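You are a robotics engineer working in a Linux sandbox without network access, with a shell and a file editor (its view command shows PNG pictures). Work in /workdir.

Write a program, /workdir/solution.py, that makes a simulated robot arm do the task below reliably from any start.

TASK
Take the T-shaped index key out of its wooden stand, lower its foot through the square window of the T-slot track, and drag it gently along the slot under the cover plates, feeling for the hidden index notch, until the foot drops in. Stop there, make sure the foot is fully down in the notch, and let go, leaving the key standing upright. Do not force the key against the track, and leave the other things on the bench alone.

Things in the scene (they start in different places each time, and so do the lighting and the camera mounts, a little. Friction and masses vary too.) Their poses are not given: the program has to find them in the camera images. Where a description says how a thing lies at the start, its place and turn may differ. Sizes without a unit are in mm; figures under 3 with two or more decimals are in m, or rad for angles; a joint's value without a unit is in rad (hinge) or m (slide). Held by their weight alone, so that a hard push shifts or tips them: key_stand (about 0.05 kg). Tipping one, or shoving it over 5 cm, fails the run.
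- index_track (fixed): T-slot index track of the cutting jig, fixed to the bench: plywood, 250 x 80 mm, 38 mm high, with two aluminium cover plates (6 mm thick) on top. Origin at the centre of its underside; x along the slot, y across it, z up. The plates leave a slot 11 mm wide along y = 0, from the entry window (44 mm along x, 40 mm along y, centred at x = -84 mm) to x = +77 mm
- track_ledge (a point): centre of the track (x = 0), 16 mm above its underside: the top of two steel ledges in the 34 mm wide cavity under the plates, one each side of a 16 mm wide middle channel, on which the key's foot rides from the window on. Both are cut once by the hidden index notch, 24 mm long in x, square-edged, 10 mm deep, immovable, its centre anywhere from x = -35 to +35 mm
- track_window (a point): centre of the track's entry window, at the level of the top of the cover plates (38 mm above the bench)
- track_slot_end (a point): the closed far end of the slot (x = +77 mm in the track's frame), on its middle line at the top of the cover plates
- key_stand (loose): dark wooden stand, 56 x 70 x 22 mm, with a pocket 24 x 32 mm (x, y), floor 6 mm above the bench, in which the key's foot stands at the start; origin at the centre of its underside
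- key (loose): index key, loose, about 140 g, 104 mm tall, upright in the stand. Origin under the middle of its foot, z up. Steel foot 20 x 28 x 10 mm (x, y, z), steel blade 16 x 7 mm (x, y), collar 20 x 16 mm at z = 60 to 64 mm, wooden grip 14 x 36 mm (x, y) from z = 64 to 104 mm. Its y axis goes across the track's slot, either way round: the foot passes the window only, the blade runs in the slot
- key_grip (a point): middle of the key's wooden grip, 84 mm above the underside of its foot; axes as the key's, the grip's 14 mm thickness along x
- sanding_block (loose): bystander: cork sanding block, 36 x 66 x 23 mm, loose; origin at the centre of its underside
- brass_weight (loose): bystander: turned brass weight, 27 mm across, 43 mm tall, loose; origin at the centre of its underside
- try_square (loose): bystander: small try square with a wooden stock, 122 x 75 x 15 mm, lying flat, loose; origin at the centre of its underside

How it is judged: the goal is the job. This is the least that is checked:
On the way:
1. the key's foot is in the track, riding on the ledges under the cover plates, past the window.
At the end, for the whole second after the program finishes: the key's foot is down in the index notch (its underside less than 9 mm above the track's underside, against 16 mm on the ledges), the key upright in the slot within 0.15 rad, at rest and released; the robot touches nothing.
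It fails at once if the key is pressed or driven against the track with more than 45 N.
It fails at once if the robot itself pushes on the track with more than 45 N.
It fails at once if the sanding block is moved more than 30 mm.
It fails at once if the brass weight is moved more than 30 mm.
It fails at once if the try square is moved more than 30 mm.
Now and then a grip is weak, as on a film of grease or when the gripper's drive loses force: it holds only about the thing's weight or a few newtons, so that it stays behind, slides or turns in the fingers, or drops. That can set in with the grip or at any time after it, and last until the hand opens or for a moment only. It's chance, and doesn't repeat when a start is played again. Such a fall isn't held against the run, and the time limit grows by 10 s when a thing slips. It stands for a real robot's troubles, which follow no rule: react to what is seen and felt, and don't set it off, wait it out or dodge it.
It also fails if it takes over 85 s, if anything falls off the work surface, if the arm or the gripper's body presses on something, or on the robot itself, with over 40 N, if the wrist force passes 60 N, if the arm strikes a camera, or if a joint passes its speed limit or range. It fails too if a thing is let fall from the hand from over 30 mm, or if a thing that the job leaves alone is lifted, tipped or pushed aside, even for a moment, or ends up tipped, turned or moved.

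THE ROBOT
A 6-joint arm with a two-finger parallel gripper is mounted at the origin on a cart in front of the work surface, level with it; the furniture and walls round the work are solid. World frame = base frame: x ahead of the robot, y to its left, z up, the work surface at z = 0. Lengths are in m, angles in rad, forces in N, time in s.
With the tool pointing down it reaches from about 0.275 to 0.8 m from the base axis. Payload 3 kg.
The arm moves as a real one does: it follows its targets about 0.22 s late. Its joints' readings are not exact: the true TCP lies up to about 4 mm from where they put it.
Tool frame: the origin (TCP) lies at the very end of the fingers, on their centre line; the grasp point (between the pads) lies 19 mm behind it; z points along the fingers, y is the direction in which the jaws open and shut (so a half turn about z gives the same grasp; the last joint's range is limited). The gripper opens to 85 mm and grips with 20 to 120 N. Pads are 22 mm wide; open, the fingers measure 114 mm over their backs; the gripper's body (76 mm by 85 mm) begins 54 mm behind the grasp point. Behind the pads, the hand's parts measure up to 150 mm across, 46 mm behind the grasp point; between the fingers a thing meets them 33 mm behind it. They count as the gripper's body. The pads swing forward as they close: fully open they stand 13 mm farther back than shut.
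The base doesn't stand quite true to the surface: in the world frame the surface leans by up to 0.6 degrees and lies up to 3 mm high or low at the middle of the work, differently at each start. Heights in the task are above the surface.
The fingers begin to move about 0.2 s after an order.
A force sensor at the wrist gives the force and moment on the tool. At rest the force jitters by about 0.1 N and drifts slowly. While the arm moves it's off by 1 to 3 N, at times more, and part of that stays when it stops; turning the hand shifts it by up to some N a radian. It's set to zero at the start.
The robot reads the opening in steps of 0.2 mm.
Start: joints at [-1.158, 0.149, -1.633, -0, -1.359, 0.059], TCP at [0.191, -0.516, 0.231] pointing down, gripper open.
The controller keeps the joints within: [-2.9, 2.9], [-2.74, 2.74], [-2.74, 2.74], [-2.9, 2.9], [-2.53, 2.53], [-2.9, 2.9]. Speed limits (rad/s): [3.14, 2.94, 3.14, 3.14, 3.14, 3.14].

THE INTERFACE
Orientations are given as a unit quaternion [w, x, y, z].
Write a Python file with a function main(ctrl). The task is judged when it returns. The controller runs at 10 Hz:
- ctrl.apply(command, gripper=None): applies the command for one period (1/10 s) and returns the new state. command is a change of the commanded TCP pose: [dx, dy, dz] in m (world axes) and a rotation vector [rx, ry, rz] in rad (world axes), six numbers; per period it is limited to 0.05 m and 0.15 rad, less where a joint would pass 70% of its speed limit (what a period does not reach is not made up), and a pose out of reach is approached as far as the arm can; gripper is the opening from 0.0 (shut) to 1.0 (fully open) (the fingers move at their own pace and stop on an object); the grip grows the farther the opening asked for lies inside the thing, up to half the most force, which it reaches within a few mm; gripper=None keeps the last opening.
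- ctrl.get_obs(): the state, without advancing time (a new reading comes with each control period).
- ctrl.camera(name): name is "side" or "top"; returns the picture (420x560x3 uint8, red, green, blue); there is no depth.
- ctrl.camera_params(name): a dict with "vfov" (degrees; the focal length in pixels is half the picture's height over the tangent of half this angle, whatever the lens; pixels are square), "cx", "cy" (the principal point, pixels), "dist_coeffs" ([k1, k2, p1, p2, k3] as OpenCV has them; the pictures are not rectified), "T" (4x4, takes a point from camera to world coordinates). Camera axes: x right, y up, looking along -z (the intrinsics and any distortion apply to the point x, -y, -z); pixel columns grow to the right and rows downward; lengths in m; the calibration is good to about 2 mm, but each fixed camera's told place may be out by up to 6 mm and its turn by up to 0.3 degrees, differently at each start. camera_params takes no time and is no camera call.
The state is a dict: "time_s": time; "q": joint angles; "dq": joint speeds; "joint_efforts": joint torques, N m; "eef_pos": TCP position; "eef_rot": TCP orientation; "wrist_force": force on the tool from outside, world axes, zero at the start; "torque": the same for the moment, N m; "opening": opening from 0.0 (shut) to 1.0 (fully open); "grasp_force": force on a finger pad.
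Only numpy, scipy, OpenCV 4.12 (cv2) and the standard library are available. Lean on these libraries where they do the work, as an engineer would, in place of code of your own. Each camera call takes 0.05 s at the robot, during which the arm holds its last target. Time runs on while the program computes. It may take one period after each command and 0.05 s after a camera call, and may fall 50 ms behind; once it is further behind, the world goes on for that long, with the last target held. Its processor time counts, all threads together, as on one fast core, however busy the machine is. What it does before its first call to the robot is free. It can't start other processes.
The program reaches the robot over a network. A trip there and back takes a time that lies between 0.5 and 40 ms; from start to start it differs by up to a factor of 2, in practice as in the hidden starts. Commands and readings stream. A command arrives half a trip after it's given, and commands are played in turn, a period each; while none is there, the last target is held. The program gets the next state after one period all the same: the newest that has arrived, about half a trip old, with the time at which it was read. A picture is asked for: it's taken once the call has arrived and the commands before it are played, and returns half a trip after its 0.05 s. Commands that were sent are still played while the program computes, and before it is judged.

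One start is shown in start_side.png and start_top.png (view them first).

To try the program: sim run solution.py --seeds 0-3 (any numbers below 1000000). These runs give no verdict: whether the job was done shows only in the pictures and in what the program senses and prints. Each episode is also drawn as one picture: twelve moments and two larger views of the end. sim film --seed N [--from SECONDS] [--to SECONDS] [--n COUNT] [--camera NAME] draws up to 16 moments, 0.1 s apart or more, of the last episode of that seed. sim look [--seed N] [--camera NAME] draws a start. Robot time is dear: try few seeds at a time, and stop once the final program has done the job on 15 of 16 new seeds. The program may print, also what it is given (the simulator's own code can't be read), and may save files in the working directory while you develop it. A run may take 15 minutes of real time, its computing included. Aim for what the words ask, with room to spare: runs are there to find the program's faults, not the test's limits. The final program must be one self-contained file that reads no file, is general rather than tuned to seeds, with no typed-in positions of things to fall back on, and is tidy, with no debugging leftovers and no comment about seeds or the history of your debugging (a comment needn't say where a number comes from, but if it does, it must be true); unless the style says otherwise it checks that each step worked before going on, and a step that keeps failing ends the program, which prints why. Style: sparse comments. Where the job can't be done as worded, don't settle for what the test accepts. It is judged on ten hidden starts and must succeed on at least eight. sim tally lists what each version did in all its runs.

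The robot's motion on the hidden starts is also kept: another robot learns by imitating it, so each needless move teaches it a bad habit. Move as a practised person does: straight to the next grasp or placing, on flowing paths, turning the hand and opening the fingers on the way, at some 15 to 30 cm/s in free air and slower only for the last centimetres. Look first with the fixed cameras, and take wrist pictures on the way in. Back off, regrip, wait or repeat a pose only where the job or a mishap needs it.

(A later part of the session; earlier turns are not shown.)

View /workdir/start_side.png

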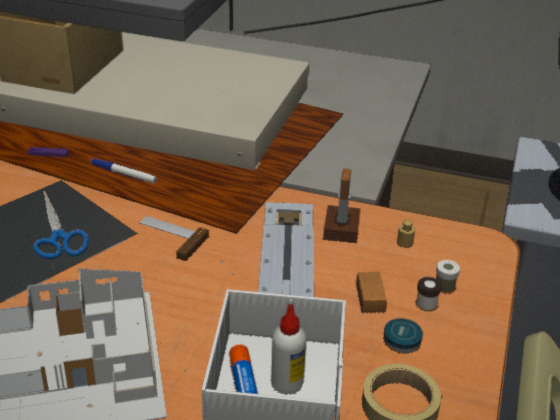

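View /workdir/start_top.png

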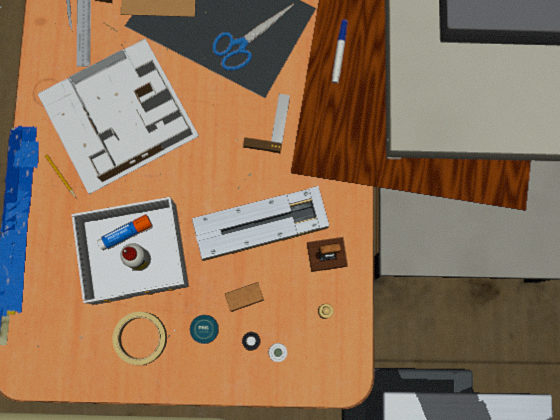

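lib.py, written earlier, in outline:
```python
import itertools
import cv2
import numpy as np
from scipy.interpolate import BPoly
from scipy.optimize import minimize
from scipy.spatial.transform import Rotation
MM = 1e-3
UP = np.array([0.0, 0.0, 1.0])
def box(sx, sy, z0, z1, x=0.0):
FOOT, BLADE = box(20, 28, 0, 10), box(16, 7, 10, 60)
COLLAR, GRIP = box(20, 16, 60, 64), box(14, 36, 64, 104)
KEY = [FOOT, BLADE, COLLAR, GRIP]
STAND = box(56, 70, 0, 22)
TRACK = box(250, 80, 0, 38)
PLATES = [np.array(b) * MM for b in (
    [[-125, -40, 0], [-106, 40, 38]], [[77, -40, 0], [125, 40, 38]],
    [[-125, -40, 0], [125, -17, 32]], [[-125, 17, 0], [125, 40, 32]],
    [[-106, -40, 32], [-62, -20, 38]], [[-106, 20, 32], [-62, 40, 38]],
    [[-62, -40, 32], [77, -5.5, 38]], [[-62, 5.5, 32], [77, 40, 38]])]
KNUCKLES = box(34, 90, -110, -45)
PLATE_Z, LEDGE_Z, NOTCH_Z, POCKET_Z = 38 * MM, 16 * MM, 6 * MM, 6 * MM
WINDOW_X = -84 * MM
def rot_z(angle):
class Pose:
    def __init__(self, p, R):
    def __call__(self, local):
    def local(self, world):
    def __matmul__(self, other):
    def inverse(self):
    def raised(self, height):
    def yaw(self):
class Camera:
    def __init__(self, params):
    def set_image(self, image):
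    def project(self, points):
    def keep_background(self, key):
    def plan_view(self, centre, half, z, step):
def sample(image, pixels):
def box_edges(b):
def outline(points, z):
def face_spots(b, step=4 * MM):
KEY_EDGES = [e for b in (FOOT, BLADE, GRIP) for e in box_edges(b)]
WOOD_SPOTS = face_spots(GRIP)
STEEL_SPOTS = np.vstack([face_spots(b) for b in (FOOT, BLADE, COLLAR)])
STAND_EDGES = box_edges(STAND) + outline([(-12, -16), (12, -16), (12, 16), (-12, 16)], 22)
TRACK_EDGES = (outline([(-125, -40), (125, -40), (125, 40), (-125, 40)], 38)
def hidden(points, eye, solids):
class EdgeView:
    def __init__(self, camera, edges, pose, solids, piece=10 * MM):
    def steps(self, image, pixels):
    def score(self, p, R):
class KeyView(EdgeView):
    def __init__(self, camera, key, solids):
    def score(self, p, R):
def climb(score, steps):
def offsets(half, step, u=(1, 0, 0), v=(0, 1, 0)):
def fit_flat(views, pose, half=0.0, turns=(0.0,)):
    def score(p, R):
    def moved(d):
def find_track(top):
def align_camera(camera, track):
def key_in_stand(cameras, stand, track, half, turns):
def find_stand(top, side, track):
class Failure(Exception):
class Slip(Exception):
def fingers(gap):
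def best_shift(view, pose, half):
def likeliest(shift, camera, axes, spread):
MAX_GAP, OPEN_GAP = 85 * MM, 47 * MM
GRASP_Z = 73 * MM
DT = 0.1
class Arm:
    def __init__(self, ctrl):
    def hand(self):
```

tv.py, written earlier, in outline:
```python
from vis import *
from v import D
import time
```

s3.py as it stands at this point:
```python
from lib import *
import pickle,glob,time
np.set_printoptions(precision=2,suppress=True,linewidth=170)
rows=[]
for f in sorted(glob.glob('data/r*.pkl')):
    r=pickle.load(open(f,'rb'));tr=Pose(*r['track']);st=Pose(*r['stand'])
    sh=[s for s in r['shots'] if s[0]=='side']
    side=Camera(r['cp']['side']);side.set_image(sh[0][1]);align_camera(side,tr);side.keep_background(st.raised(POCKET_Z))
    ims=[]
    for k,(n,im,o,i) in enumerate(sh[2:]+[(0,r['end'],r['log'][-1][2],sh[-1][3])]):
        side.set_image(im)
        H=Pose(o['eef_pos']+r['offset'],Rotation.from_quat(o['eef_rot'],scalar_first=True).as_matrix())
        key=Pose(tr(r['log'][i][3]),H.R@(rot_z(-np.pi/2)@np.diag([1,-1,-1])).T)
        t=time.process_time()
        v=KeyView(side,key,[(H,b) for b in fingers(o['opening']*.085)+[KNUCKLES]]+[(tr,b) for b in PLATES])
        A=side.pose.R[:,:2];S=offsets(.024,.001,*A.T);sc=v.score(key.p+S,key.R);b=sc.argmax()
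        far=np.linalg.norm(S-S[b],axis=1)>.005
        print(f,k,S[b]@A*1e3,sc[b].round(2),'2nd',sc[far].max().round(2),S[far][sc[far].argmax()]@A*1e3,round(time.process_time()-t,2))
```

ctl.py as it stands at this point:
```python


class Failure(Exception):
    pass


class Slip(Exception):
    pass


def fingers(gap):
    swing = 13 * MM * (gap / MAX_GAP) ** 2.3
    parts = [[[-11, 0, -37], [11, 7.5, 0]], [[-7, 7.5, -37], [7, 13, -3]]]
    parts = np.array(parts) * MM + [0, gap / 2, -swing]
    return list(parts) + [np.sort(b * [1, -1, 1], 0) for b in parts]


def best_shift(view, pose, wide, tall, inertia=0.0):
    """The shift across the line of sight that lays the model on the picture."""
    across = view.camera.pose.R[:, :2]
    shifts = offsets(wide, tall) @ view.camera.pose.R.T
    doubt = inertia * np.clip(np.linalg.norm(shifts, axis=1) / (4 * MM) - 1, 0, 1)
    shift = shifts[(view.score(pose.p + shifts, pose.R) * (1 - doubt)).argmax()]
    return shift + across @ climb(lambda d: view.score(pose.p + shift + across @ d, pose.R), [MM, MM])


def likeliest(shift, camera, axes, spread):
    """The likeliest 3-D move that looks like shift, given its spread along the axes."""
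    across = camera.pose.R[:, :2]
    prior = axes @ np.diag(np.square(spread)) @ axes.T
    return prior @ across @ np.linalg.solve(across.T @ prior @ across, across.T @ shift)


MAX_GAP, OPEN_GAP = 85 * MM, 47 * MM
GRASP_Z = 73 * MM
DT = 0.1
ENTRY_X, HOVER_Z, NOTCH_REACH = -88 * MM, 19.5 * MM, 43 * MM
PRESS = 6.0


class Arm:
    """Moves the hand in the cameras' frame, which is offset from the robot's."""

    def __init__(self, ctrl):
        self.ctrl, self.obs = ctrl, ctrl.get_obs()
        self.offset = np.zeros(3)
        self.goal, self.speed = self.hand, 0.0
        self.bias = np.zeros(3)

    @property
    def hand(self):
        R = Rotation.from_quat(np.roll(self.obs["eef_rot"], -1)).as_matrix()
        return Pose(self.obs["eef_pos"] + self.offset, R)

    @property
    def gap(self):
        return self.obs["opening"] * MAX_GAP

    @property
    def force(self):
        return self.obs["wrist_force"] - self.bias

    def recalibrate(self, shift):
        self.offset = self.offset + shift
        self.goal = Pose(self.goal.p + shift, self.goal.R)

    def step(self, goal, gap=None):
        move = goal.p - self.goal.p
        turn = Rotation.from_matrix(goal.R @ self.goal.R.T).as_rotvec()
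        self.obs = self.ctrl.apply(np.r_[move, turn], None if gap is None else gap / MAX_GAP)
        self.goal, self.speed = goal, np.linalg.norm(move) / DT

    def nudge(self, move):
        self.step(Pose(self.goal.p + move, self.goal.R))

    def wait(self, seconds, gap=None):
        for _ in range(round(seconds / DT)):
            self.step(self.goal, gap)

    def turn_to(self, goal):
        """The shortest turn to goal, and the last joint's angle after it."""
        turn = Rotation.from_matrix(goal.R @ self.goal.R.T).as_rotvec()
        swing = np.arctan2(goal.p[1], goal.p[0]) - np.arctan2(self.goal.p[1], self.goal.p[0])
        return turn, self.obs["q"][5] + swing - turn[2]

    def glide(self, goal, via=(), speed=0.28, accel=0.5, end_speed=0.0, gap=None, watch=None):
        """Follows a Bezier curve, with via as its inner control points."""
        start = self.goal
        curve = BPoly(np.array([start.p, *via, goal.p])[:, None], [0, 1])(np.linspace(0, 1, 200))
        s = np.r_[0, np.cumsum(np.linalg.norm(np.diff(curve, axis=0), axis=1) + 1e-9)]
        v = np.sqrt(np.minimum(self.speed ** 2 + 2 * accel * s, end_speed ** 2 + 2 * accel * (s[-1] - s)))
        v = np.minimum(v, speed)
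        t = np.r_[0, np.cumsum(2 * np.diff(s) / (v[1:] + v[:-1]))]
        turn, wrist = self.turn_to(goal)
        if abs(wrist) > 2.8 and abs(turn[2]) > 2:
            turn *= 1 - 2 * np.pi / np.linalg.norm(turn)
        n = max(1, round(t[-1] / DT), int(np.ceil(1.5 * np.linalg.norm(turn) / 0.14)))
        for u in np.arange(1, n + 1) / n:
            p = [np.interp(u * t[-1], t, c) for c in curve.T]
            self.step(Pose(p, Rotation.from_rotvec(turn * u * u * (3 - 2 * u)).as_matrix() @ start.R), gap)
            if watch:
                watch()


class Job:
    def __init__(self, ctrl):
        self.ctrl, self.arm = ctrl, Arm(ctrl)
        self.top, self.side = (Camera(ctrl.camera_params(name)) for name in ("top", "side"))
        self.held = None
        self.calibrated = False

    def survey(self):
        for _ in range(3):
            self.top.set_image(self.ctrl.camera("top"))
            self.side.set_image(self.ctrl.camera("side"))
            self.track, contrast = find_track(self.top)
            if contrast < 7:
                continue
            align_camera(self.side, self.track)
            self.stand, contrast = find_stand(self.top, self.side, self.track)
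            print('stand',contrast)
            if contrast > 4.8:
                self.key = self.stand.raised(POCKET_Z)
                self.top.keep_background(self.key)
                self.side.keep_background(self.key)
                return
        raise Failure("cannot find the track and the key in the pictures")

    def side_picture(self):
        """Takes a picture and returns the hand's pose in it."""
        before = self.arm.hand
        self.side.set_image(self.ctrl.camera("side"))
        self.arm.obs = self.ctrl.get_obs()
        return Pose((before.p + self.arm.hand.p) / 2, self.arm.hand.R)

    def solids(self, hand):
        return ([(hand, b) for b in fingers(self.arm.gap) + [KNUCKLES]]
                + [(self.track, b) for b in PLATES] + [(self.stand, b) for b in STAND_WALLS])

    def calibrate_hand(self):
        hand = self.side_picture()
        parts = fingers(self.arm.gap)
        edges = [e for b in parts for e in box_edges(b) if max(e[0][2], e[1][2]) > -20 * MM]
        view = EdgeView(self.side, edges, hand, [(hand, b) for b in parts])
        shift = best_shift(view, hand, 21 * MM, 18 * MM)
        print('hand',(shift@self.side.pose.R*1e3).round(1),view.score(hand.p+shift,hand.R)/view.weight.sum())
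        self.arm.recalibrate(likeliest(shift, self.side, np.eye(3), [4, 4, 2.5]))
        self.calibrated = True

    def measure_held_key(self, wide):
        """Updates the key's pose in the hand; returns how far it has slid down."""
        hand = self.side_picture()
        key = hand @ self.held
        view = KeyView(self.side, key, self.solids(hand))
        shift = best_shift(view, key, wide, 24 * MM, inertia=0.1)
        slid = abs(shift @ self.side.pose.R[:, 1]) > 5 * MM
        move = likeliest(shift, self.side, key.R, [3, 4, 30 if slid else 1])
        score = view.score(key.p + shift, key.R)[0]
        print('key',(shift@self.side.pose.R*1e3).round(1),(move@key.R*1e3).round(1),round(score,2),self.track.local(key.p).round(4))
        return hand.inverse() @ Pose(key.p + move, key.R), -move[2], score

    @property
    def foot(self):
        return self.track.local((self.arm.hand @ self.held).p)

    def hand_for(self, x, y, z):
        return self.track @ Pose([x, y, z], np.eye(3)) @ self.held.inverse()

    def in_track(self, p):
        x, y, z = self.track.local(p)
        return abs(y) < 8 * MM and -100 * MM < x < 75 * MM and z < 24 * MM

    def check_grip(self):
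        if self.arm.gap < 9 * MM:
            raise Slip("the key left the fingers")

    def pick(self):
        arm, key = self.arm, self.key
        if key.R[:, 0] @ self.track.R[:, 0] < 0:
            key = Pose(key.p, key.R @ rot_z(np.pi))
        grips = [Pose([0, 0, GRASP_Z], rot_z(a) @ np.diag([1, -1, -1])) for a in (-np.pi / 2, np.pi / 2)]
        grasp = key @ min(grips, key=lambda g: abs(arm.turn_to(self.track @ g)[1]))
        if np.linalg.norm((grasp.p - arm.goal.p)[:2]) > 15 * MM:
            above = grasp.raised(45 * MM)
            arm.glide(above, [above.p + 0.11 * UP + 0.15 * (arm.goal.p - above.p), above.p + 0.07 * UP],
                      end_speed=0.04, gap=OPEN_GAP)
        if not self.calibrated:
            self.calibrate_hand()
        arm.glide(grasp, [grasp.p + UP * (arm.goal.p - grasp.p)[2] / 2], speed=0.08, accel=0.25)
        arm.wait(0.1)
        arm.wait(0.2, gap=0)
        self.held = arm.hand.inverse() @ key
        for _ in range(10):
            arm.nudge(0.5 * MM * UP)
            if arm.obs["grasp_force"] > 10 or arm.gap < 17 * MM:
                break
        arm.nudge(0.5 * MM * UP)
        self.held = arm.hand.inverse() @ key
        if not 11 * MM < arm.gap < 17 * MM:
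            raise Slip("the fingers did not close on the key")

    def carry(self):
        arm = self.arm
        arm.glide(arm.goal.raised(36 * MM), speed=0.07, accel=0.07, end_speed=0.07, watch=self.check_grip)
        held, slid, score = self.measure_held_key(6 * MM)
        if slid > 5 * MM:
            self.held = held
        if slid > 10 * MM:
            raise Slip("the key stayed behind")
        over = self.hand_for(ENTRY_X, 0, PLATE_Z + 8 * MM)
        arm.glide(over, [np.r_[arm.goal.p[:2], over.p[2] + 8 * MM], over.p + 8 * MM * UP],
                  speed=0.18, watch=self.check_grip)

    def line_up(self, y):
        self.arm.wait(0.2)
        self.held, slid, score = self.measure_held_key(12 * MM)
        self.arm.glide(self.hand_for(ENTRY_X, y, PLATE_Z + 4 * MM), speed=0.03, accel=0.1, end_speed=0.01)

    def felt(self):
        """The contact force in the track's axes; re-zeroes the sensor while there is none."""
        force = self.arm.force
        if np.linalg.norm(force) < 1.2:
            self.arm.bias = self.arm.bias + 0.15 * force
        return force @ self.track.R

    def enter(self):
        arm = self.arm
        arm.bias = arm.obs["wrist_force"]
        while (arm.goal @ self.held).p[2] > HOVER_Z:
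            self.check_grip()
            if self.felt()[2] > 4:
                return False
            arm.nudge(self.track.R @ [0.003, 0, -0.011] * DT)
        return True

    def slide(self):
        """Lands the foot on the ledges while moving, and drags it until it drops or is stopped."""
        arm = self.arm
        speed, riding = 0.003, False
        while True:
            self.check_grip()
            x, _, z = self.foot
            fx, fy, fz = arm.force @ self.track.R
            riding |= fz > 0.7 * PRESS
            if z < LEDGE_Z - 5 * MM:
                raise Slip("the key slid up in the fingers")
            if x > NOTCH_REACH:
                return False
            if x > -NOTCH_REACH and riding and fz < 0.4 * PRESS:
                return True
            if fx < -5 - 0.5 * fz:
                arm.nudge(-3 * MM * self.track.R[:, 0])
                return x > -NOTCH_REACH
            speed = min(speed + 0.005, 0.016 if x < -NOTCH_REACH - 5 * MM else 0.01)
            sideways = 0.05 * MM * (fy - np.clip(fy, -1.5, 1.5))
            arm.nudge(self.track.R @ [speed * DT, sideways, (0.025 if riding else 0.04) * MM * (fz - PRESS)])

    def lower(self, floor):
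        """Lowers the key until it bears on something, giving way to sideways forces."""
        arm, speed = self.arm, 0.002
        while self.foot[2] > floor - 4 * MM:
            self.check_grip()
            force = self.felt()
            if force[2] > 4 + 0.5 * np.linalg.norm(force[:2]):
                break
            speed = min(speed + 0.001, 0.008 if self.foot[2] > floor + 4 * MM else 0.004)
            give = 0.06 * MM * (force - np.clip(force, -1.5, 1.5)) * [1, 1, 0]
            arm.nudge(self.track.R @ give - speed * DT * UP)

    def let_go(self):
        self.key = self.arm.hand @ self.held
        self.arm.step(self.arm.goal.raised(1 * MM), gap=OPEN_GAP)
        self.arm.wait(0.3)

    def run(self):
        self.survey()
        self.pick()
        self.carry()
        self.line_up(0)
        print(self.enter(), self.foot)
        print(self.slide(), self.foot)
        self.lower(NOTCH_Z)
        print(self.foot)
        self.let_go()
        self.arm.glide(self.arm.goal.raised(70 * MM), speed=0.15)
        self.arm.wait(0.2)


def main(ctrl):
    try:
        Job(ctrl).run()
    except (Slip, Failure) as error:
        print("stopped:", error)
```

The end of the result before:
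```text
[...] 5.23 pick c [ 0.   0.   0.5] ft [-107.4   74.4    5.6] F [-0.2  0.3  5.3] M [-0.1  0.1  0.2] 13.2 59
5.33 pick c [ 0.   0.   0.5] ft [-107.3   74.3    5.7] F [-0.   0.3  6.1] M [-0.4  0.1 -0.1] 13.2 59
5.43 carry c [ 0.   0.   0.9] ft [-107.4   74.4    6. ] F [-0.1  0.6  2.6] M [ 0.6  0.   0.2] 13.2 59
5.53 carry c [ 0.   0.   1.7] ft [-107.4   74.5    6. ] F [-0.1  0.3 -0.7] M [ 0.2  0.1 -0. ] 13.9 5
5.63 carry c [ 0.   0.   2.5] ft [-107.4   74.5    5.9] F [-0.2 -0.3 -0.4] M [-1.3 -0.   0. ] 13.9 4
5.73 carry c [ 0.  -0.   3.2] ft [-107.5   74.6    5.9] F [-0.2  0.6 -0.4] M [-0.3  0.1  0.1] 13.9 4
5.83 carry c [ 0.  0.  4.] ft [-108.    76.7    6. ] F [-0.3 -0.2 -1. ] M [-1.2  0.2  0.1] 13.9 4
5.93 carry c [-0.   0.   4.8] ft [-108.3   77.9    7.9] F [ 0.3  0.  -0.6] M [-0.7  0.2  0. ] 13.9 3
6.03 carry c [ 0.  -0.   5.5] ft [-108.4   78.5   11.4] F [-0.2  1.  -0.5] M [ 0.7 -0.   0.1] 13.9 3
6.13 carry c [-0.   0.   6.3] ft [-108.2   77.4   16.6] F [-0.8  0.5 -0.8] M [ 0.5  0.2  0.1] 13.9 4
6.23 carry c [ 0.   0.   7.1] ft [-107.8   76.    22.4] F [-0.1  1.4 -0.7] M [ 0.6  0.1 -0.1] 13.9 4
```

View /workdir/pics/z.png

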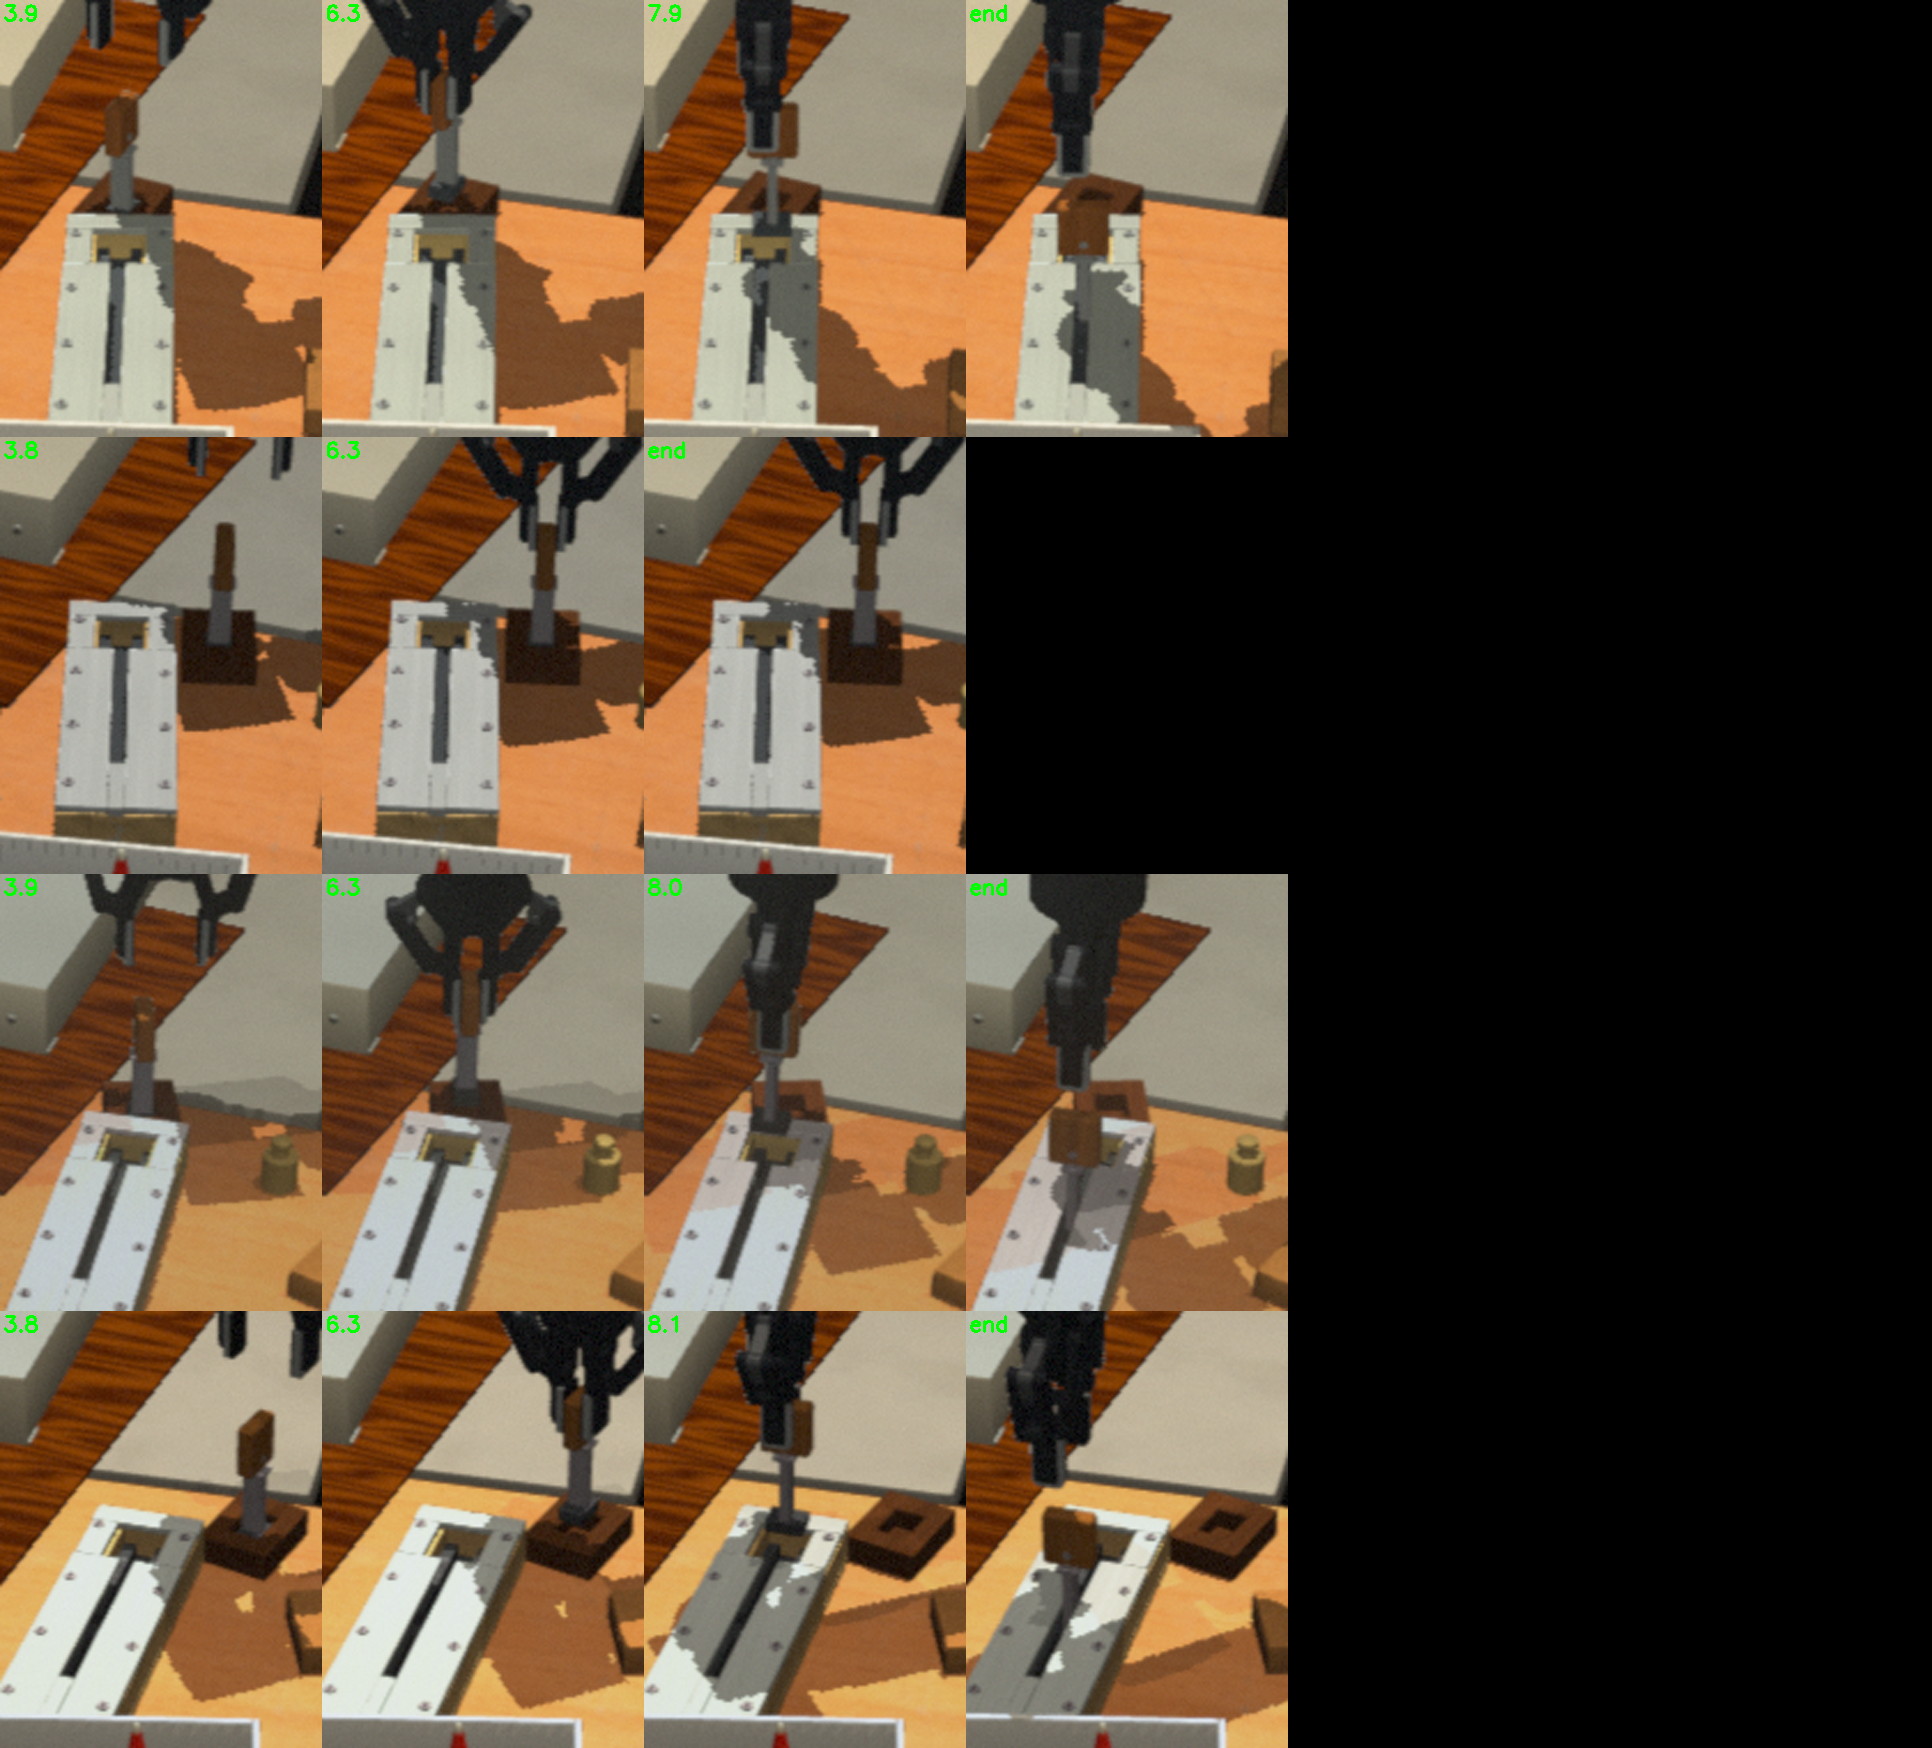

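```bash
cd /workdir; cat > lat.py <<'E'
import pickle,glob,sys,numpy as np
np.set_printoptions(precision=1,suppress=True,linewidth=200)
for f in sorted(glob.glob('data/r*.pkl'))[-int(sys.argv[1]):]:
    r=pickle.load(open(f,'rb'));R=r['track'][1]
    L=[(foot*1e3,(o['wrist_force']-b)@R,n) for c,g,o,foot,b,n in r['log'] if {'enter','slide','lower'}&set(n)]
    if not L: continue
    P=np.array([l[0] for l in L]);F=np.array([l[1] for l in L])
    a=(P[:,2]<34)&(P[:,2]>30);b=(P[:,0]>-73)&(P[:,0]<-67);c=(abs(F[:,1])>1.2)&(P[:,2]<33)
    print(f,'shoulder y',P[a,1],'mouth y',P[b,1],'land x',P[np.argmax(F[:,2]>3),0].round(),'maxF',abs(F).max(0),'touch',[(int(p[0]),float(p[1].round(1)),float(x[1].round())) for p,x in zip(P[c],F[c])][:6])
E
python3 lat.py 10
cat vis.py ctl.py > lib.py; cat > s3.py <<'E'
from lib import *
from tv import draw
import pickle,glob,time
np.set_printoptions(precision=2,suppress=True,linewidth=170)
ims=[]
for f in sorted(glob.glob('data/r*.pkl'))[-6:]:
    r=pickle.load(open(f,'rb'));tr=Pose(*r['track']);st=Pose(*r['stand'])
    sh=[s for s in r['shots'] if s[0]=='side']
    if len(sh)<4: continue
    side=Camera(r['cp']['side']);side.set_image(sh[0][1]);align_camera(side,tr);side.keep_background(st.raised(POCKET_Z))
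    n,im,o,i=sh[3];side.set_image(im)
    H=Pose(o['eef_pos']+r['offset'],Rotation.from_quat(o['eef_rot'],scalar_first=True).as_matrix())
    key=Pose(tr(r['log'][i][3]),H.R@(rot_z(-np.pi/2)@np.diag([1,-1,-1])).T)
    print(f,Rotation.from_matrix(tr.R.T@key.R).as_rotvec(degrees=True))
    sol=[(H,b) for b in fingers(o['opening']*.085)+[KNUCKLES]]+[(tr,b) for b in PLATES]
    for v in KeyView(side,key,sol),EdgeView(side,KEY_EDGES,key,sol+[(key,b) for b in KEY]):
        def mv(d):
            R=key.R@Rotation.from_rotvec([d[2],0,0]).as_matrix()
            return key(np.array([d[0],d[1],.05]))-R[:,2]*.05,R
        d=climb(lambda d:v.score(*mv([*d,0])),[MM,MM]);e=climb(lambda d:v.score(*mv(d)),[MM,MM,.02])
        print('   ',d*1e3,key.local(mv(e)[0])*1e3,np.degrees(e[2]).round(1))
    ims.append(draw(side,im,[(KEY_EDGES,key,sol+[(key,b) for b in KEY])],key([0,0,.04]),w=40,s=8)[:,160:480])
cv2.imwrite('pics/z.png',np.hstack(ims))
E
python3 s3.py
```

View /workdir/pics/z.png

```text
data/r218415192.pkl shoulder y [-2.  -1.3 -1.3] mouth y [ 0.6 -0.  -0.4 -0.6] land x -56.0 maxF [1.8 3.9 8.7] touch [(-79, 1.3, -3.0), (-78, 1.6, -4.0), (-31, 0.3, -1.0), (-31, 0.5, -1.0)]
data/r218417380.pkl shoulder y [-0.3 -0.3 -0.3] mouth y [ 0.3 -0.3 -0.6 -0.8] land x -80.0 maxF [2.  4.  7.5] touch [(-80, 1.1, -2.0), (-79, 1.9, -4.0)]
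data/r218418593.pkl shoulder y [-0.2 -0.2 -0.2] mouth y [-0.1 -0.3 -0.5 -0.5] land x -61.0 maxF [3.7 4.8 8.2] touch [(-81, 0.4, -2.0), (-81, 1.1, -5.0), (-81, 1.4, -1.0)]
data/r218429946.pkl shoulder y [-1.4 -1.6 -1.9 -2.2] mouth y [-0.7 -1.  -1.3] land x -81.0 maxF [ 2.   1.9 10. ] touch [(-81, 1.3, -2.0)]
data/r218433184.pkl shoulder y [-0.4 -0.3 -0.1] mouth y [ 0.9  0.3  0.  -0.1] land x -61.0 maxF [2.1 2.1 8.2] touch [(-79, 1.6, -2.0)]
data/r218415192.pkl [-0.2  -0.14  0.85]
    [-0.91  0.33] [-1.64  2.4   0.04] 2.2
    [-1.62  1.46] [-1.76  1.97  0.  ] 0.6
data/r218417380.pkl [-0.26 -0.06 -0.84]
    [-0.8  -0.59] [-1.1   0.64  0.04] 2.2
    [-0.28  0.76] [-0.48  0.47  0.  ] -0.5
data/r218418593.pkl [-0.18 -0.13 -0.68]
    [-0.32 -0.53] [-0.29  0.33  0.  ] 0.8
    [-1.06  0.5 ] [-1.07  0.61  0.  ] 0.0
data/r218429946.pkl [-0.24 -0.31  0.68]
    [-0.22 -0.15] [0.02 0.09 0.  ] 0.3
    [-0.15  0.89] [-0.03  0.35  0.  ] -0.7
data/r218433184.pkl [-0.4 -0.1 -0.5]
    [-1.49 -0.36] [-1.16  0.87  0.01] 1.0
    [-1.25  1.59] [-1.2   1.53  0.  ] -0.1
```

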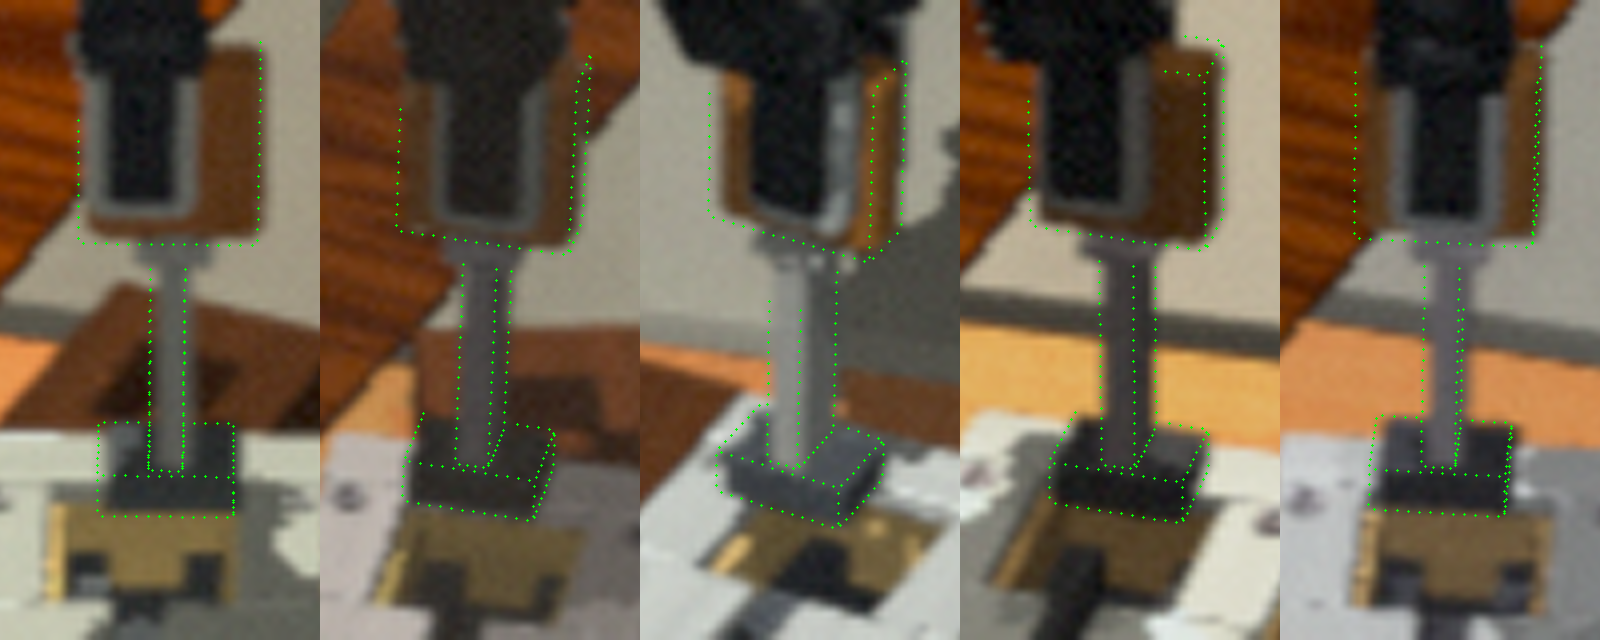

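```bash
cd /workdir; python3 - <<'E'
s=open('ctl.py').read()
i=s.index("    def measure_held_key");j=s.index("    @property\n    def foot")
s=s[:i]+'''    def measure_held_key(self, wide):
        """The key's pose in the hand as the side camera sees it, and how far it has slid down."""
        hand = self.side_picture()
        key, solids = hand @ self.held, self.solids(hand)
        view = KeyView(self.side, key, solids)
        shift = best_shift(view, key, wide, 24 * MM, inertia=0.1)
        score = view.score(key.p + shift, key.R)[0]
        sharp = EdgeView(self.side, KEY_EDGES, key, solids + [(key, b) for b in KEY])
        shift += best_shift(sharp, Pose(key.p + shift, key.R), 0, 0)
        slid = abs(shift @ self.side.pose.R[:, 1]) > 5 * MM
        move = likeliest(shift, self.side, key.R, [3, 4, 30 if slid else 1])
        print('key',(shift@self.side.pose.R*1e3).round(1),(move@key.R*1e3).round(1),round(score,2),self.track.local(key.p).round(4))
        if score < KEY_SEEN:
            raise Slip("the key is not where the hand should hold it")
        return hand.inverse() @ Pose(key.p + move, key.R), -move[2]

'''+s[j:]
i=s.index("    def check_grip")
s=s[:i]+'''    def check_held(self):
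        if self.arm.gap < 9 * MM:
            raise Slip("the key left the fingers")

    def check_firm(self):
        self.check_held()
        if self.arm.obs["grasp_force"] < 20:
            raise Slip("the grip went weak")

    def check_free(self):
        self.check_held()
        if np.linalg.norm(self.arm.force) > 12:
            raise Slip("the key ran into something")

    def pick(self):
        arm, key = self.arm, self.key
        if key.R[:, 0] @ self.track.R[:, 0] < 0:
            key = Pose(key.p, key.R @ rot_z(np.pi))
        grips = [Pose([0, 0, GRASP_Z], rot_z(a) @ np.diag([1, -1, -1])) for a in (-np.pi / 2, np.pi / 2)]
        grasp = key @ min(grips, key=lambda g: abs(arm.turn_to(self.track @ g)[1]))
        if np.linalg.norm((grasp.p - arm.goal.p)[:2]) > 15 * MM:
            above = grasp.raised(45 * MM)
            arm.glide(above, [above.p + 0.11 * UP + 0.15 * (arm.goal.p - above.p), above.p + 0.07 * UP],
                      end_speed=0.04, gap=OPEN_GAP)
        if not self.calibrated:
            self.calibrate_hand()
        arm.glide(grasp, [grasp.p + UP * (arm.goal.p - grasp.p)[2] / 2], speed=0.08, accel=0.25)
        arm.wait(0.1)
        arm.bias = arm.obs["wrist_force"]
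        arm.wait(0.2, gap=0)
        for _ in range(4):
            arm.nudge(0.5 * MM * UP)  # the pads swing down as they close
        self.held = arm.hand.inverse() @ key
        if not 11 * MM < arm.gap < 17 * MM:
            raise Slip("the fingers did not close on the key")
        self.check_firm()

    def carry(self):
        arm = self.arm

        def watch_lift():
            self.check_free()
            if self.foot[2] - self.key.p[2] < 8 * MM:
                self.check_firm()

        arm.glide(arm.goal.raised(36 * MM), speed=0.07, accel=0.07, end_speed=0.07, watch=watch_lift)
        held, slid = self.measure_held_key(6 * MM)
        if slid > 5 * MM:
            self.held = held
        if slid > 10 * MM:
            raise Slip("the key stayed behind")
        over = self.hand_for(ENTRY_X, 0, PLATE_Z + 14 * MM)
        arm.glide(over, [np.r_[arm.goal.p[:2], max(over.p[2], arm.goal.p[2])], over.p + 4 * MM * UP],
                  speed=0.18, watch=self.check_free)
        for _ in range(2):
            arm.nudge(-1 * MM * UP)

    def felt(self):
        """The contact force in the track's axes; re-zeroes the sensor while there is none."""
        force = self.arm.force
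        if np.linalg.norm(force) < 1.2:
            self.arm.bias = self.arm.bias + 0.15 * force
        return force @ self.track.R

    def steer(self, along, up, force):
        """One step along the track and up, keeping to its middle line but yielding to its walls."""
        self.line += 0.05 * MM * (force[1] - np.clip(force[1], -1.2, 1.2))
        aim = self.line + 0.5 * np.clip(self.line - self.foot[1], -3 * MM, 3 * MM)
        across = aim - self.track.local((self.arm.goal @ self.held).p)[1]
        self.arm.nudge(self.track.R @ [along, np.clip(across, -MM, MM), up])

    def enter(self):
        """Lowers the foot through the window to just above the ledges."""
        arm = self.arm
        for self.line in (0.0, 1.5 * MM, -1.5 * MM):
            self.held, slid = self.measure_held_key(12 * MM)
            x = np.clip(self.foot[0], ENTRY_X - 2 * MM, ENTRY_X + 5 * MM)
            arm.glide(self.hand_for(x, self.line, PLATE_Z + 2 * MM), speed=0.025, accel=0.1, end_speed=0.01,
                      watch=self.check_free)
            arm.bias = arm.obs["wrist_force"]
            while (force := self.felt())[2] < 4:
                self.check_held()
                if (arm.goal @ self.held).p[2] < HOVER_Z:
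                    if slid > 5 * MM:
                        raise Slip("the key slid down in the fingers")
                    return self.check_firm()
                self.steer(0.2 * MM, -1.1 * MM, force)
            print("the foot met the window's edge")
            arm.nudge(3 * MM * UP)
            arm.glide(self.hand_for(ENTRY_X, self.line, PLATE_Z + 10 * MM), speed=0.04, accel=0.1)
            arm.wait(0.3)
        raise Failure("the foot does not pass the window")

    def drag(self):
        """Lands the foot on the ledges while moving; True if it then drops or is stopped at the notch."""
        speed, riding = 0.002, False
        while self.foot[0] < NOTCH_REACH:
            self.check_firm()
            x, _, z = self.foot
            force = self.arm.force @ self.track.R
            riding |= force[2] > 0.7 * PRESS
            if z < LEDGE_Z - 4 * MM:
                raise Slip("the key slid up in the fingers")
            if x > -NOTCH_REACH and riding and force[2] < 0.4 * PRESS:
                return True
            if force[0] < -5 - 0.5 * force[2]:
                self.arm.nudge(-4 * MM * self.track.R[:, 0])
                return x > -NOTCH_REACH
            speed = min(speed + 0.003, 0.016 if x < -NOTCH_REACH - 5 * MM else 0.01)
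            self.steer(speed * DT, (0.025 if riding else 0.04) * MM * (force[2] - PRESS), force)
        return False

    def lower(self, floor):
        """Lowers the key until it bears on something, giving way to sideways forces."""
        arm, speed = self.arm, 0.003
        while self.foot[2] > floor - 3 * MM and arm.gap > 9 * MM:
            force = self.felt()
            if force[2] > 4 + 0.5 * np.linalg.norm(force[:2]):
                break
            speed = min(speed + 0.001, 0.009 if self.foot[2] > floor + 4 * MM else 0.004)
            give = 0.06 * MM * (force - np.clip(force, -1.5, 1.5)) * [1, 1, 0]
            arm.nudge(self.track.R @ give - speed * DT * UP)

    def back_up(self):
        """Lifts the foot off the ledges and takes a new run-up."""
        x = self.foot[0]
        x = -60 * MM if x > NOTCH_REACH - 2 * MM else max(x - 25 * MM, min(x, ENTRY_X))
        hover = self.hand_for(self.foot[0], self.line, HOVER_Z)
        self.arm.glide(self.hand_for(x, self.line, HOVER_Z), [hover.p] * 2, speed=0.02, accel=0.03,
                       watch=self.check_free)

    def index(self):
        for shift in (0, 1.5 * MM, -3 * MM):
            if shift:
                print("the foot is not in the notch yet")
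                if self.foot[0] < -NOTCH_REACH:
                    self.line += shift
                self.back_up()
            if self.drag():
                self.lower(NOTCH_Z)
                if self.foot[2] < NOTCH_Z + 4 * MM:
                    return
        raise Slip("the foot does not find the notch")

    def floor_under(self, p):
        """The height at which an upright key stands in the pocket or the track, else None."""
        x, y, _ = self.track.local(p)
        if abs(y) < 8 * MM and -100 * MM < x < 75 * MM:
            return LEDGE_Z
        if np.linalg.norm((p - self.stand.p)[:2]) < 10 * MM:
            return POCKET_Z

    def set_down(self):
        arm = self.arm
        floor = self.floor_under((arm.hand @ self.held).p)
        if floor is not None:
            arm.step(Pose(np.r_[arm.goal.p[:2], min(arm.goal.p[2], arm.hand.p[2])], arm.goal.R))
            if self.foot[2] > floor + 3 * MM:
                self.lower(floor)

    def let_go(self):
        self.key = self.arm.hand @ self.held
        self.arm.step(self.arm.goal.raised(1 * MM), gap=OPEN_GAP)
        self.arm.wait(0.3)

    def withdraw(self):
        rise = (self.key.p[2] + 0.135) - self.arm.goal.p[2]
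        if rise > 0:
            self.arm.glide(self.arm.goal.raised(rise), speed=0.15)
            self.arm.wait(0.2)

    def key_still_standing(self):
        """Looks for the key upright in the pocket or the track, where the hand left it."""
        floor = self.floor_under(self.key.p)
        if floor is None:
            return False
        solids = self.solids(self.side_picture())
        x, _, z = self.track.local(self.key.p)
        if floor == POCKET_Z:
            guesses, places = [Pose([*self.key.p[:2], floor], self.stand.R)], offsets(6 * MM, 6 * MM)
        else:
            heights = [LEDGE_Z, NOTCH_Z] if abs(x) < NOTCH_REACH else [LEDGE_Z]
            guesses = [self.track @ Pose([x, 0, h], np.eye(3)) for h in heights]
            places = offsets(3 * MM, 2 * MM, MM)
        fits = []
        for guess in guesses:
            scores = KeyView(self.side, guess, solids).score(guess(places), guess.R)
            trust = 1.1 if abs(guess.p[2] - z) < 3 * MM else 1.0
            fits.append((trust * scores.max(), Pose(guess(places[scores.argmax()]), guess.R)))
        print('standing',[(round(f[0],2),(self.track.local(f[1].p)*1e3).round(1)) for f in fits],x,z)
        score, key = max(fits, key=lambda fit: fit[0])
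        if score > KEY_SEEN:
            self.key = key
        return score > KEY_SEEN

    def search_for_key(self):
        self.withdraw()
        self.arm.glide(Pose(self.arm.goal.p * [1, 0, 0] + [0, -0.08, 0.22], self.arm.goal.R), [self.arm.goal.p + 0.08 * UP])
        self.arm.wait(0.3)
        self.top.set_image(self.ctrl.camera("top"))
        self.side.set_image(self.ctrl.camera("side"))
        raise Failure("lost")

    def run(self):
        self.survey()
        for _ in range(5):
            try:
                self.pick()
                if self.in_track(self.key.p):
                    self.line = 0.0
                    self.back_up()
                else:
                    self.carry()
                    self.enter()
                self.index()
                print(self.foot)
                self.let_go()
                self.withdraw()
            except Slip as slip:
                print(slip)
                self.set_down()
                self.let_go()
            if not self.key_still_standing():
                self.search_for_key()
            if self.in_track(self.key.p) and self.key.p[2] < NOTCH_Z + 3 * MM:
                self.withdraw()
                print("done: the key stands in the notch")
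                return
        self.withdraw()
        raise Failure("the key is not in the notch after five grips")


def main(ctrl):
    try:
        Job(ctrl).run()
    except Failure as failure:
        print("stopped:", failure)
'''
s=s.replace("PRESS = 6.0\n","PRESS = 6.0\nKEY_SEEN = 0.25\n").replace("        self.calibrated = False\n","        self.calibrated = False\n        self.line = 0.0\n")
open('ctl.py','w').write(s)
E
cat vis.py ctl.py rec.py > dev.py; sim run dev.py --seeds 7-9; python3 lat.py 3
cat > hook_drop.py <<'E'

import sys as _s
_st={'n':0,'t':None}
def HOOK(j,g):
    f=_s._getframe(1);names=[]
    while f: names.append(f.f_code.co_name);f=f.f_back
    if 'at' not in _st: _st['at']=AT[int(abs(j.stand.p[0])*1e5)%len(AT)]
    if PHASE in names: _st['n']+=1
    if _st['n']==_st['at'] and _st['t'] is None: _st['t']=0;print('HOOK',PHASE,_st['at'],j.foot)
    if _st['t'] is not None and _st['t']<=DUR:
        _st['t']+=1
        if g is not None and g>0: _st['t']=999;return g
        return GAP/85 if _st['t']<=DUR else 0.0
    return g
E
(cat vis.py ctl.py rec.py hook_drop.py; echo "PHASE='carry';AT=[11,13,15,17,19,22];DUR=5;GAP=14.3") > dev2.py; sim run dev2.py --seeds 0-5
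```

```text
seed 7: ran (20.42 s, 0.25 s of it while the program computed)
  peaks (forces smoothed over 0.04 s; joint_speed as a share of its limit): {'wrist_N': 12.79, 'joint_speed': 0.34}
  printed:
    data/r218620521.pkl
    0.4 stand 6.514294334436425
    4.0 hand [-3.5 -4.4 -0. ] [5.9783021]
    6.5 key [ -0.5 -14.5   0. ] [ 0.7 -0.2 17.2] 0.4 [-0.1733 -0.0451  0.0296]
    8.0 key [-3.5 -0.1 -0. ] [ 1.3 -3.2 -0.1] 0.29 [-0.0882 -0.0012  0.0572]
    17.6 [-0.01366347 -0.00057316  0.00729219]
    19.0 standing [(np.float64(0.36), array([-10.7,   0. ,  16. ])), (np.float64(0.53), array([-13.7,  -1. ,   6. ]))] -0.013663467410917531 0.00729218916052983
    19.0 done: the key stands in the notch
seed 8: ran (19.91 s, 0.24 s of it while the program computed)
  peaks (forces smoothed over 0.04 s; joint_speed as a share of its limit): {'wrist_N': 19.9, 'joint_speed': 0.45}
  printed:
    data/r218626535.pkl
    0.4 stand 7.207116331956223
    4.0 hand [ 0.3 -6.3 -0. ] [6.14110565]
    6.5 key [ 1.2 -0.4  0. ] [0.7 1.2 0. ] 0.37 [-0.1704  0.0079  0.0301]
    8.0 key [ 0.5 -0.6 -0. ] [-1.   0.4  0.2] 0.47 [-0.087  -0.0005  0.0571]
    16.7 [-0.03559892 -0.0007991   0.00274965]
    18.1 standing [(np.float64(0.3), array([-37.6,  -1. ,  16. ])), (np.float64(0.43), array([-34.6,  -1. ,   6. ]))] -0.035598917629662545 0.002749651903531672
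    18.5 done: the key stands in the notch
seed 9: ran (23.52 s, 0.24 s of it while the program computed)
  peaks (forces smoothed over 0.04 s; joint_speed as a share of its limit): {'wrist_N': 8.2, 'joint_speed': 0.45}
  printed:
    data/r218625358.pkl
    0.4 stand 6.788091155599861
    4.0 hand [-9.4 -4.8 -0. ] [5.55393705]
    6.5 key [ 0.8 -0.1  0. ] [0.6 0.5 0. ] 0.43 [-0.1725 -0.0135  0.0296]
    8.4 key [2.  0.4 0. ] [-0.2  2.1 -0. ] 0.45 [-0.0869 -0.0003  0.0569]
    20.4 [ 0.00934032 -0.00028264  0.0054047 ]
    21.8 standing [(np.float64(0.28), array([12.3,  1. , 16. ])), (np.float64(0.51), array([11.3, -1. ,  6. ]))] 0.00934032271818692 0.005404695682590846
    22.1 done: the key stands in the notch
seed 7 drawn, picture: /workdir/pics/film_27_7.png
seed 8 drawn, picture: /workdir/pics/film_27_8.png
seed 9 drawn, picture: /workdir/pics/film_27_9.png
3 run
data/r218620521.pkl shoulder y [-0.4 -0.2 -0.2] mouth y [] land x -14.0 maxF [ 0.9  1.5 12.1] touch [(-13, -0.6, 2.0)]
data/r218625358.pkl shoulder y [-0.5 -0.6 -0.5 -0.2] mouth y [] land x 9.0 maxF [0.6 0.5 5. ] touch []
data/r218626535.pkl shoulder y [-0.7 -0.4  0.2] mouth y [] land x -35.0 maxF [7.8 1.1 3.4] touch []
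seed 0: ran (23.53 s, 0.22 s of it while the program computed)
  peaks (forces smoothed over 0.04 s; joint_speed as a share of its limit): {'wrist_N': 9.36, 'joint_speed': 0.39}
  printed:
    data/r218653904.pkl
    0.3 stand 6.875472855171115
    3.8 hand [-5.6 -3.4 -0. ] [7.20351818]
    6.3 key [-1.4  0.2 -0. ] [ 1.4 -0.  -0. ] 0.57 [-0.1458  0.0725  0.0303]
    6.8 HOOK carry 15 [-0.13561928  0.05829351  0.053903  ]
    8.1 key [-0.3 16.  -0. ] [  0.1  -0.4 -19. ] 0.43 [-0.0883 -0.0011  0.0567]
    10.3 the key slid down in the fingers
    11.3 standing [(np.float64(0.48), array([-87.3,  -0. ,  16. ]))] -0.08425070822645904 0.019223724404046946
    13.1 the grip went weak
    13.7 standing [(np.float64(0.48), array([-89.3,   0. ,  16. ]))] -0.08830107208985545 0.01666789868433309
    20.8 [-0.03210415  0.0001106   0.00637654]
    22.2 standing [(np.float64(0.39), array([-29.1,   1. ,  16. ])), (np.float64(0.49), array([-34.1,   0. ,   6. ]))] -0.0321041505517244 0.0063765400243252085
    22.2 done: the key stands in the notch
seed 1: ran (13.24 s, 0.23 s of it while the program computed)
  peaks (forces smoothed over 0.04 s; joint_speed as a share of its limit): {'wrist_N': 4.88, 'joint_speed': 0.45}
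  printed:
    data/r218646268.pkl
    0.4 stand 6.511016310400297
    4.0 hand [ 1.5 -0.6  0. ] [6.70297405]
    6.3 key [ 2.4 -0.2  0. ] [ 2.   1.4 -0. ] 0.47 [-0.1671  0.0008  0.0308]
    7.2 HOOK carry 19 [-0.11637098 -0.00195356  0.05900339]
    7.9 key [-10.9  15.5  -0. ] [  0.2 -10.8 -18.6] 0.16 [-0.0874 -0.0009  0.0575]
    7.9 the key is not where the hand should hold it
    8.5 standing [(np.float64(0.07), array([-84.5,   2. ,  16. ]))] -0.08751725891036867 0.054401041876461276
    11.8 stopped: lost
seed 2: ran (12.38 s, 0.21 s of it while the program computed)
  peaks (forces smoothed over 0.04 s; joint_speed as a share of its limit): {'wrist_N': 8.11, 'joint_speed': 0.36}
  printed:
    data/r218644619.pkl
    0.3 stand 7.041311869378881
    4.0 hand [-5.6 -6.3 -0. ] [7.52096427]
    6.5 key [ 0.4  1.3 -0. ] [-1.3  1.6 -0.2] 0.57 [-0.1113 -0.0796  0.0304]
    6.6 HOOK carry 11 [-0.11082835 -0.08003047  0.03892482]
    7.4 the key left the fingers
    11.0 stopped: lost
seed 3: ran (13.49 s, 0.22 s of it while the program computed)
  peaks (forces smoothed over 0.04 s; joint_speed as a share of its limit): {'wrist_N': 6.3, 'joint_speed': 0.42}
  printed:
    data/r218645611.pkl
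    0.3 stand 7.633221107282994
    3.8 hand [  1.3 -10.1  -0. ] [7.37690584]
    6.3 key [-0.6 -1.6  0. ] [-0.6  2.5  0.2] 0.48 [-0.1076  0.0752  0.0306]
    7.5 HOOK carry 22 [-0.09316634  0.01945897  0.05914532]
    8.3 key [ 9.3 13.6 -0. ] [  0.1   9.7 -16. ] 0.21 [-0.087  -0.001   0.0569]
    8.3 the key is not where the hand should hold it
    8.9 standing [(np.float64(0.07), array([-90.3,  -2. ,  16. ]))] -0.08729385314294592 0.053743987112338354
    12.1 stopped: lost
seed 4: ran (13.64 s, 0.21 s of it while the program computed)
  peaks (forces smoothed over 0.04 s; joint_speed as a share of its limit): {'wrist_N': 8.14, 'joint_speed': 0.38}
  printed:
    data/r218658576.pkl
    0.3 stand 6.665470962190751
    3.9 hand [ 3.6 -0.  -0. ] [5.68176993]
    6.3 key [-1.  -1.6 -0. ] [ 0.9 -2.5  0.2] 0.41 [-0.1654 -0.0032  0.0294]
    7.5 HOOK carry 22 [-0.09998306 -0.00283492  0.05949946]
    8.0 key [  7.9 -17.1  -0. ] [-0.9  7.1 21. ] 0.13 [-0.0885 -0.0015  0.0576]
    8.0 the key is not where the hand should hold it
    8.9 standing [(np.float64(0.05), array([-91.4,   2. ,  16. ]))] -0.08842903370466977 0.051255614702730656
    12.2 stopped: lost
seed 5: ran (13.38 s, 0.21 s of it while the program computed)
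  peaks (forces smoothed over 0.04 s; joint_speed as a share of its limit): {'wrist_N': 16.56, 'joint_speed': 0.41}
  printed:
    data/r218659016.pkl
    0.3 stand 7.213740493332095
    3.8 hand [-0.1 -5.1  0. ] [8.05750201]
    6.3 key [ 2.5 -0.8  0. ] [1.5 2.4 0.1] 0.47 [-0.1527  0.0705  0.031 ]
    7.0 HOOK carry 17 [-0.12985534  0.04593998  0.05617502]
    8.1 key [ 7.6 16.7 -0. ] [ -1.1   7.4 -19.6] 0.32 [-0.0861 -0.001   0.0581]
    8.2 the key ran into something
    8.8 standing [(np.float64(0.1), array([-83.4,   2. ,  16. ]))] -0.08641550687087898 0.03824546894332437
    12.0 stopped: lost
seed 0 drawn, picture: /workdir/pics/film_33_0.png
seed 1 drawn, picture: /workdir/pics/film_33_1.png
seed 2 drawn, picture: /workdir/pics/film_33_2.png
seed 3 drawn, picture: /workdir/pics/film_33_3.png
seed 4 drawn, picture: /workdir/pics/film_33_4.png
seed 5 drawn, picture: /workdir/pics/film_33_5.png
6 run
```

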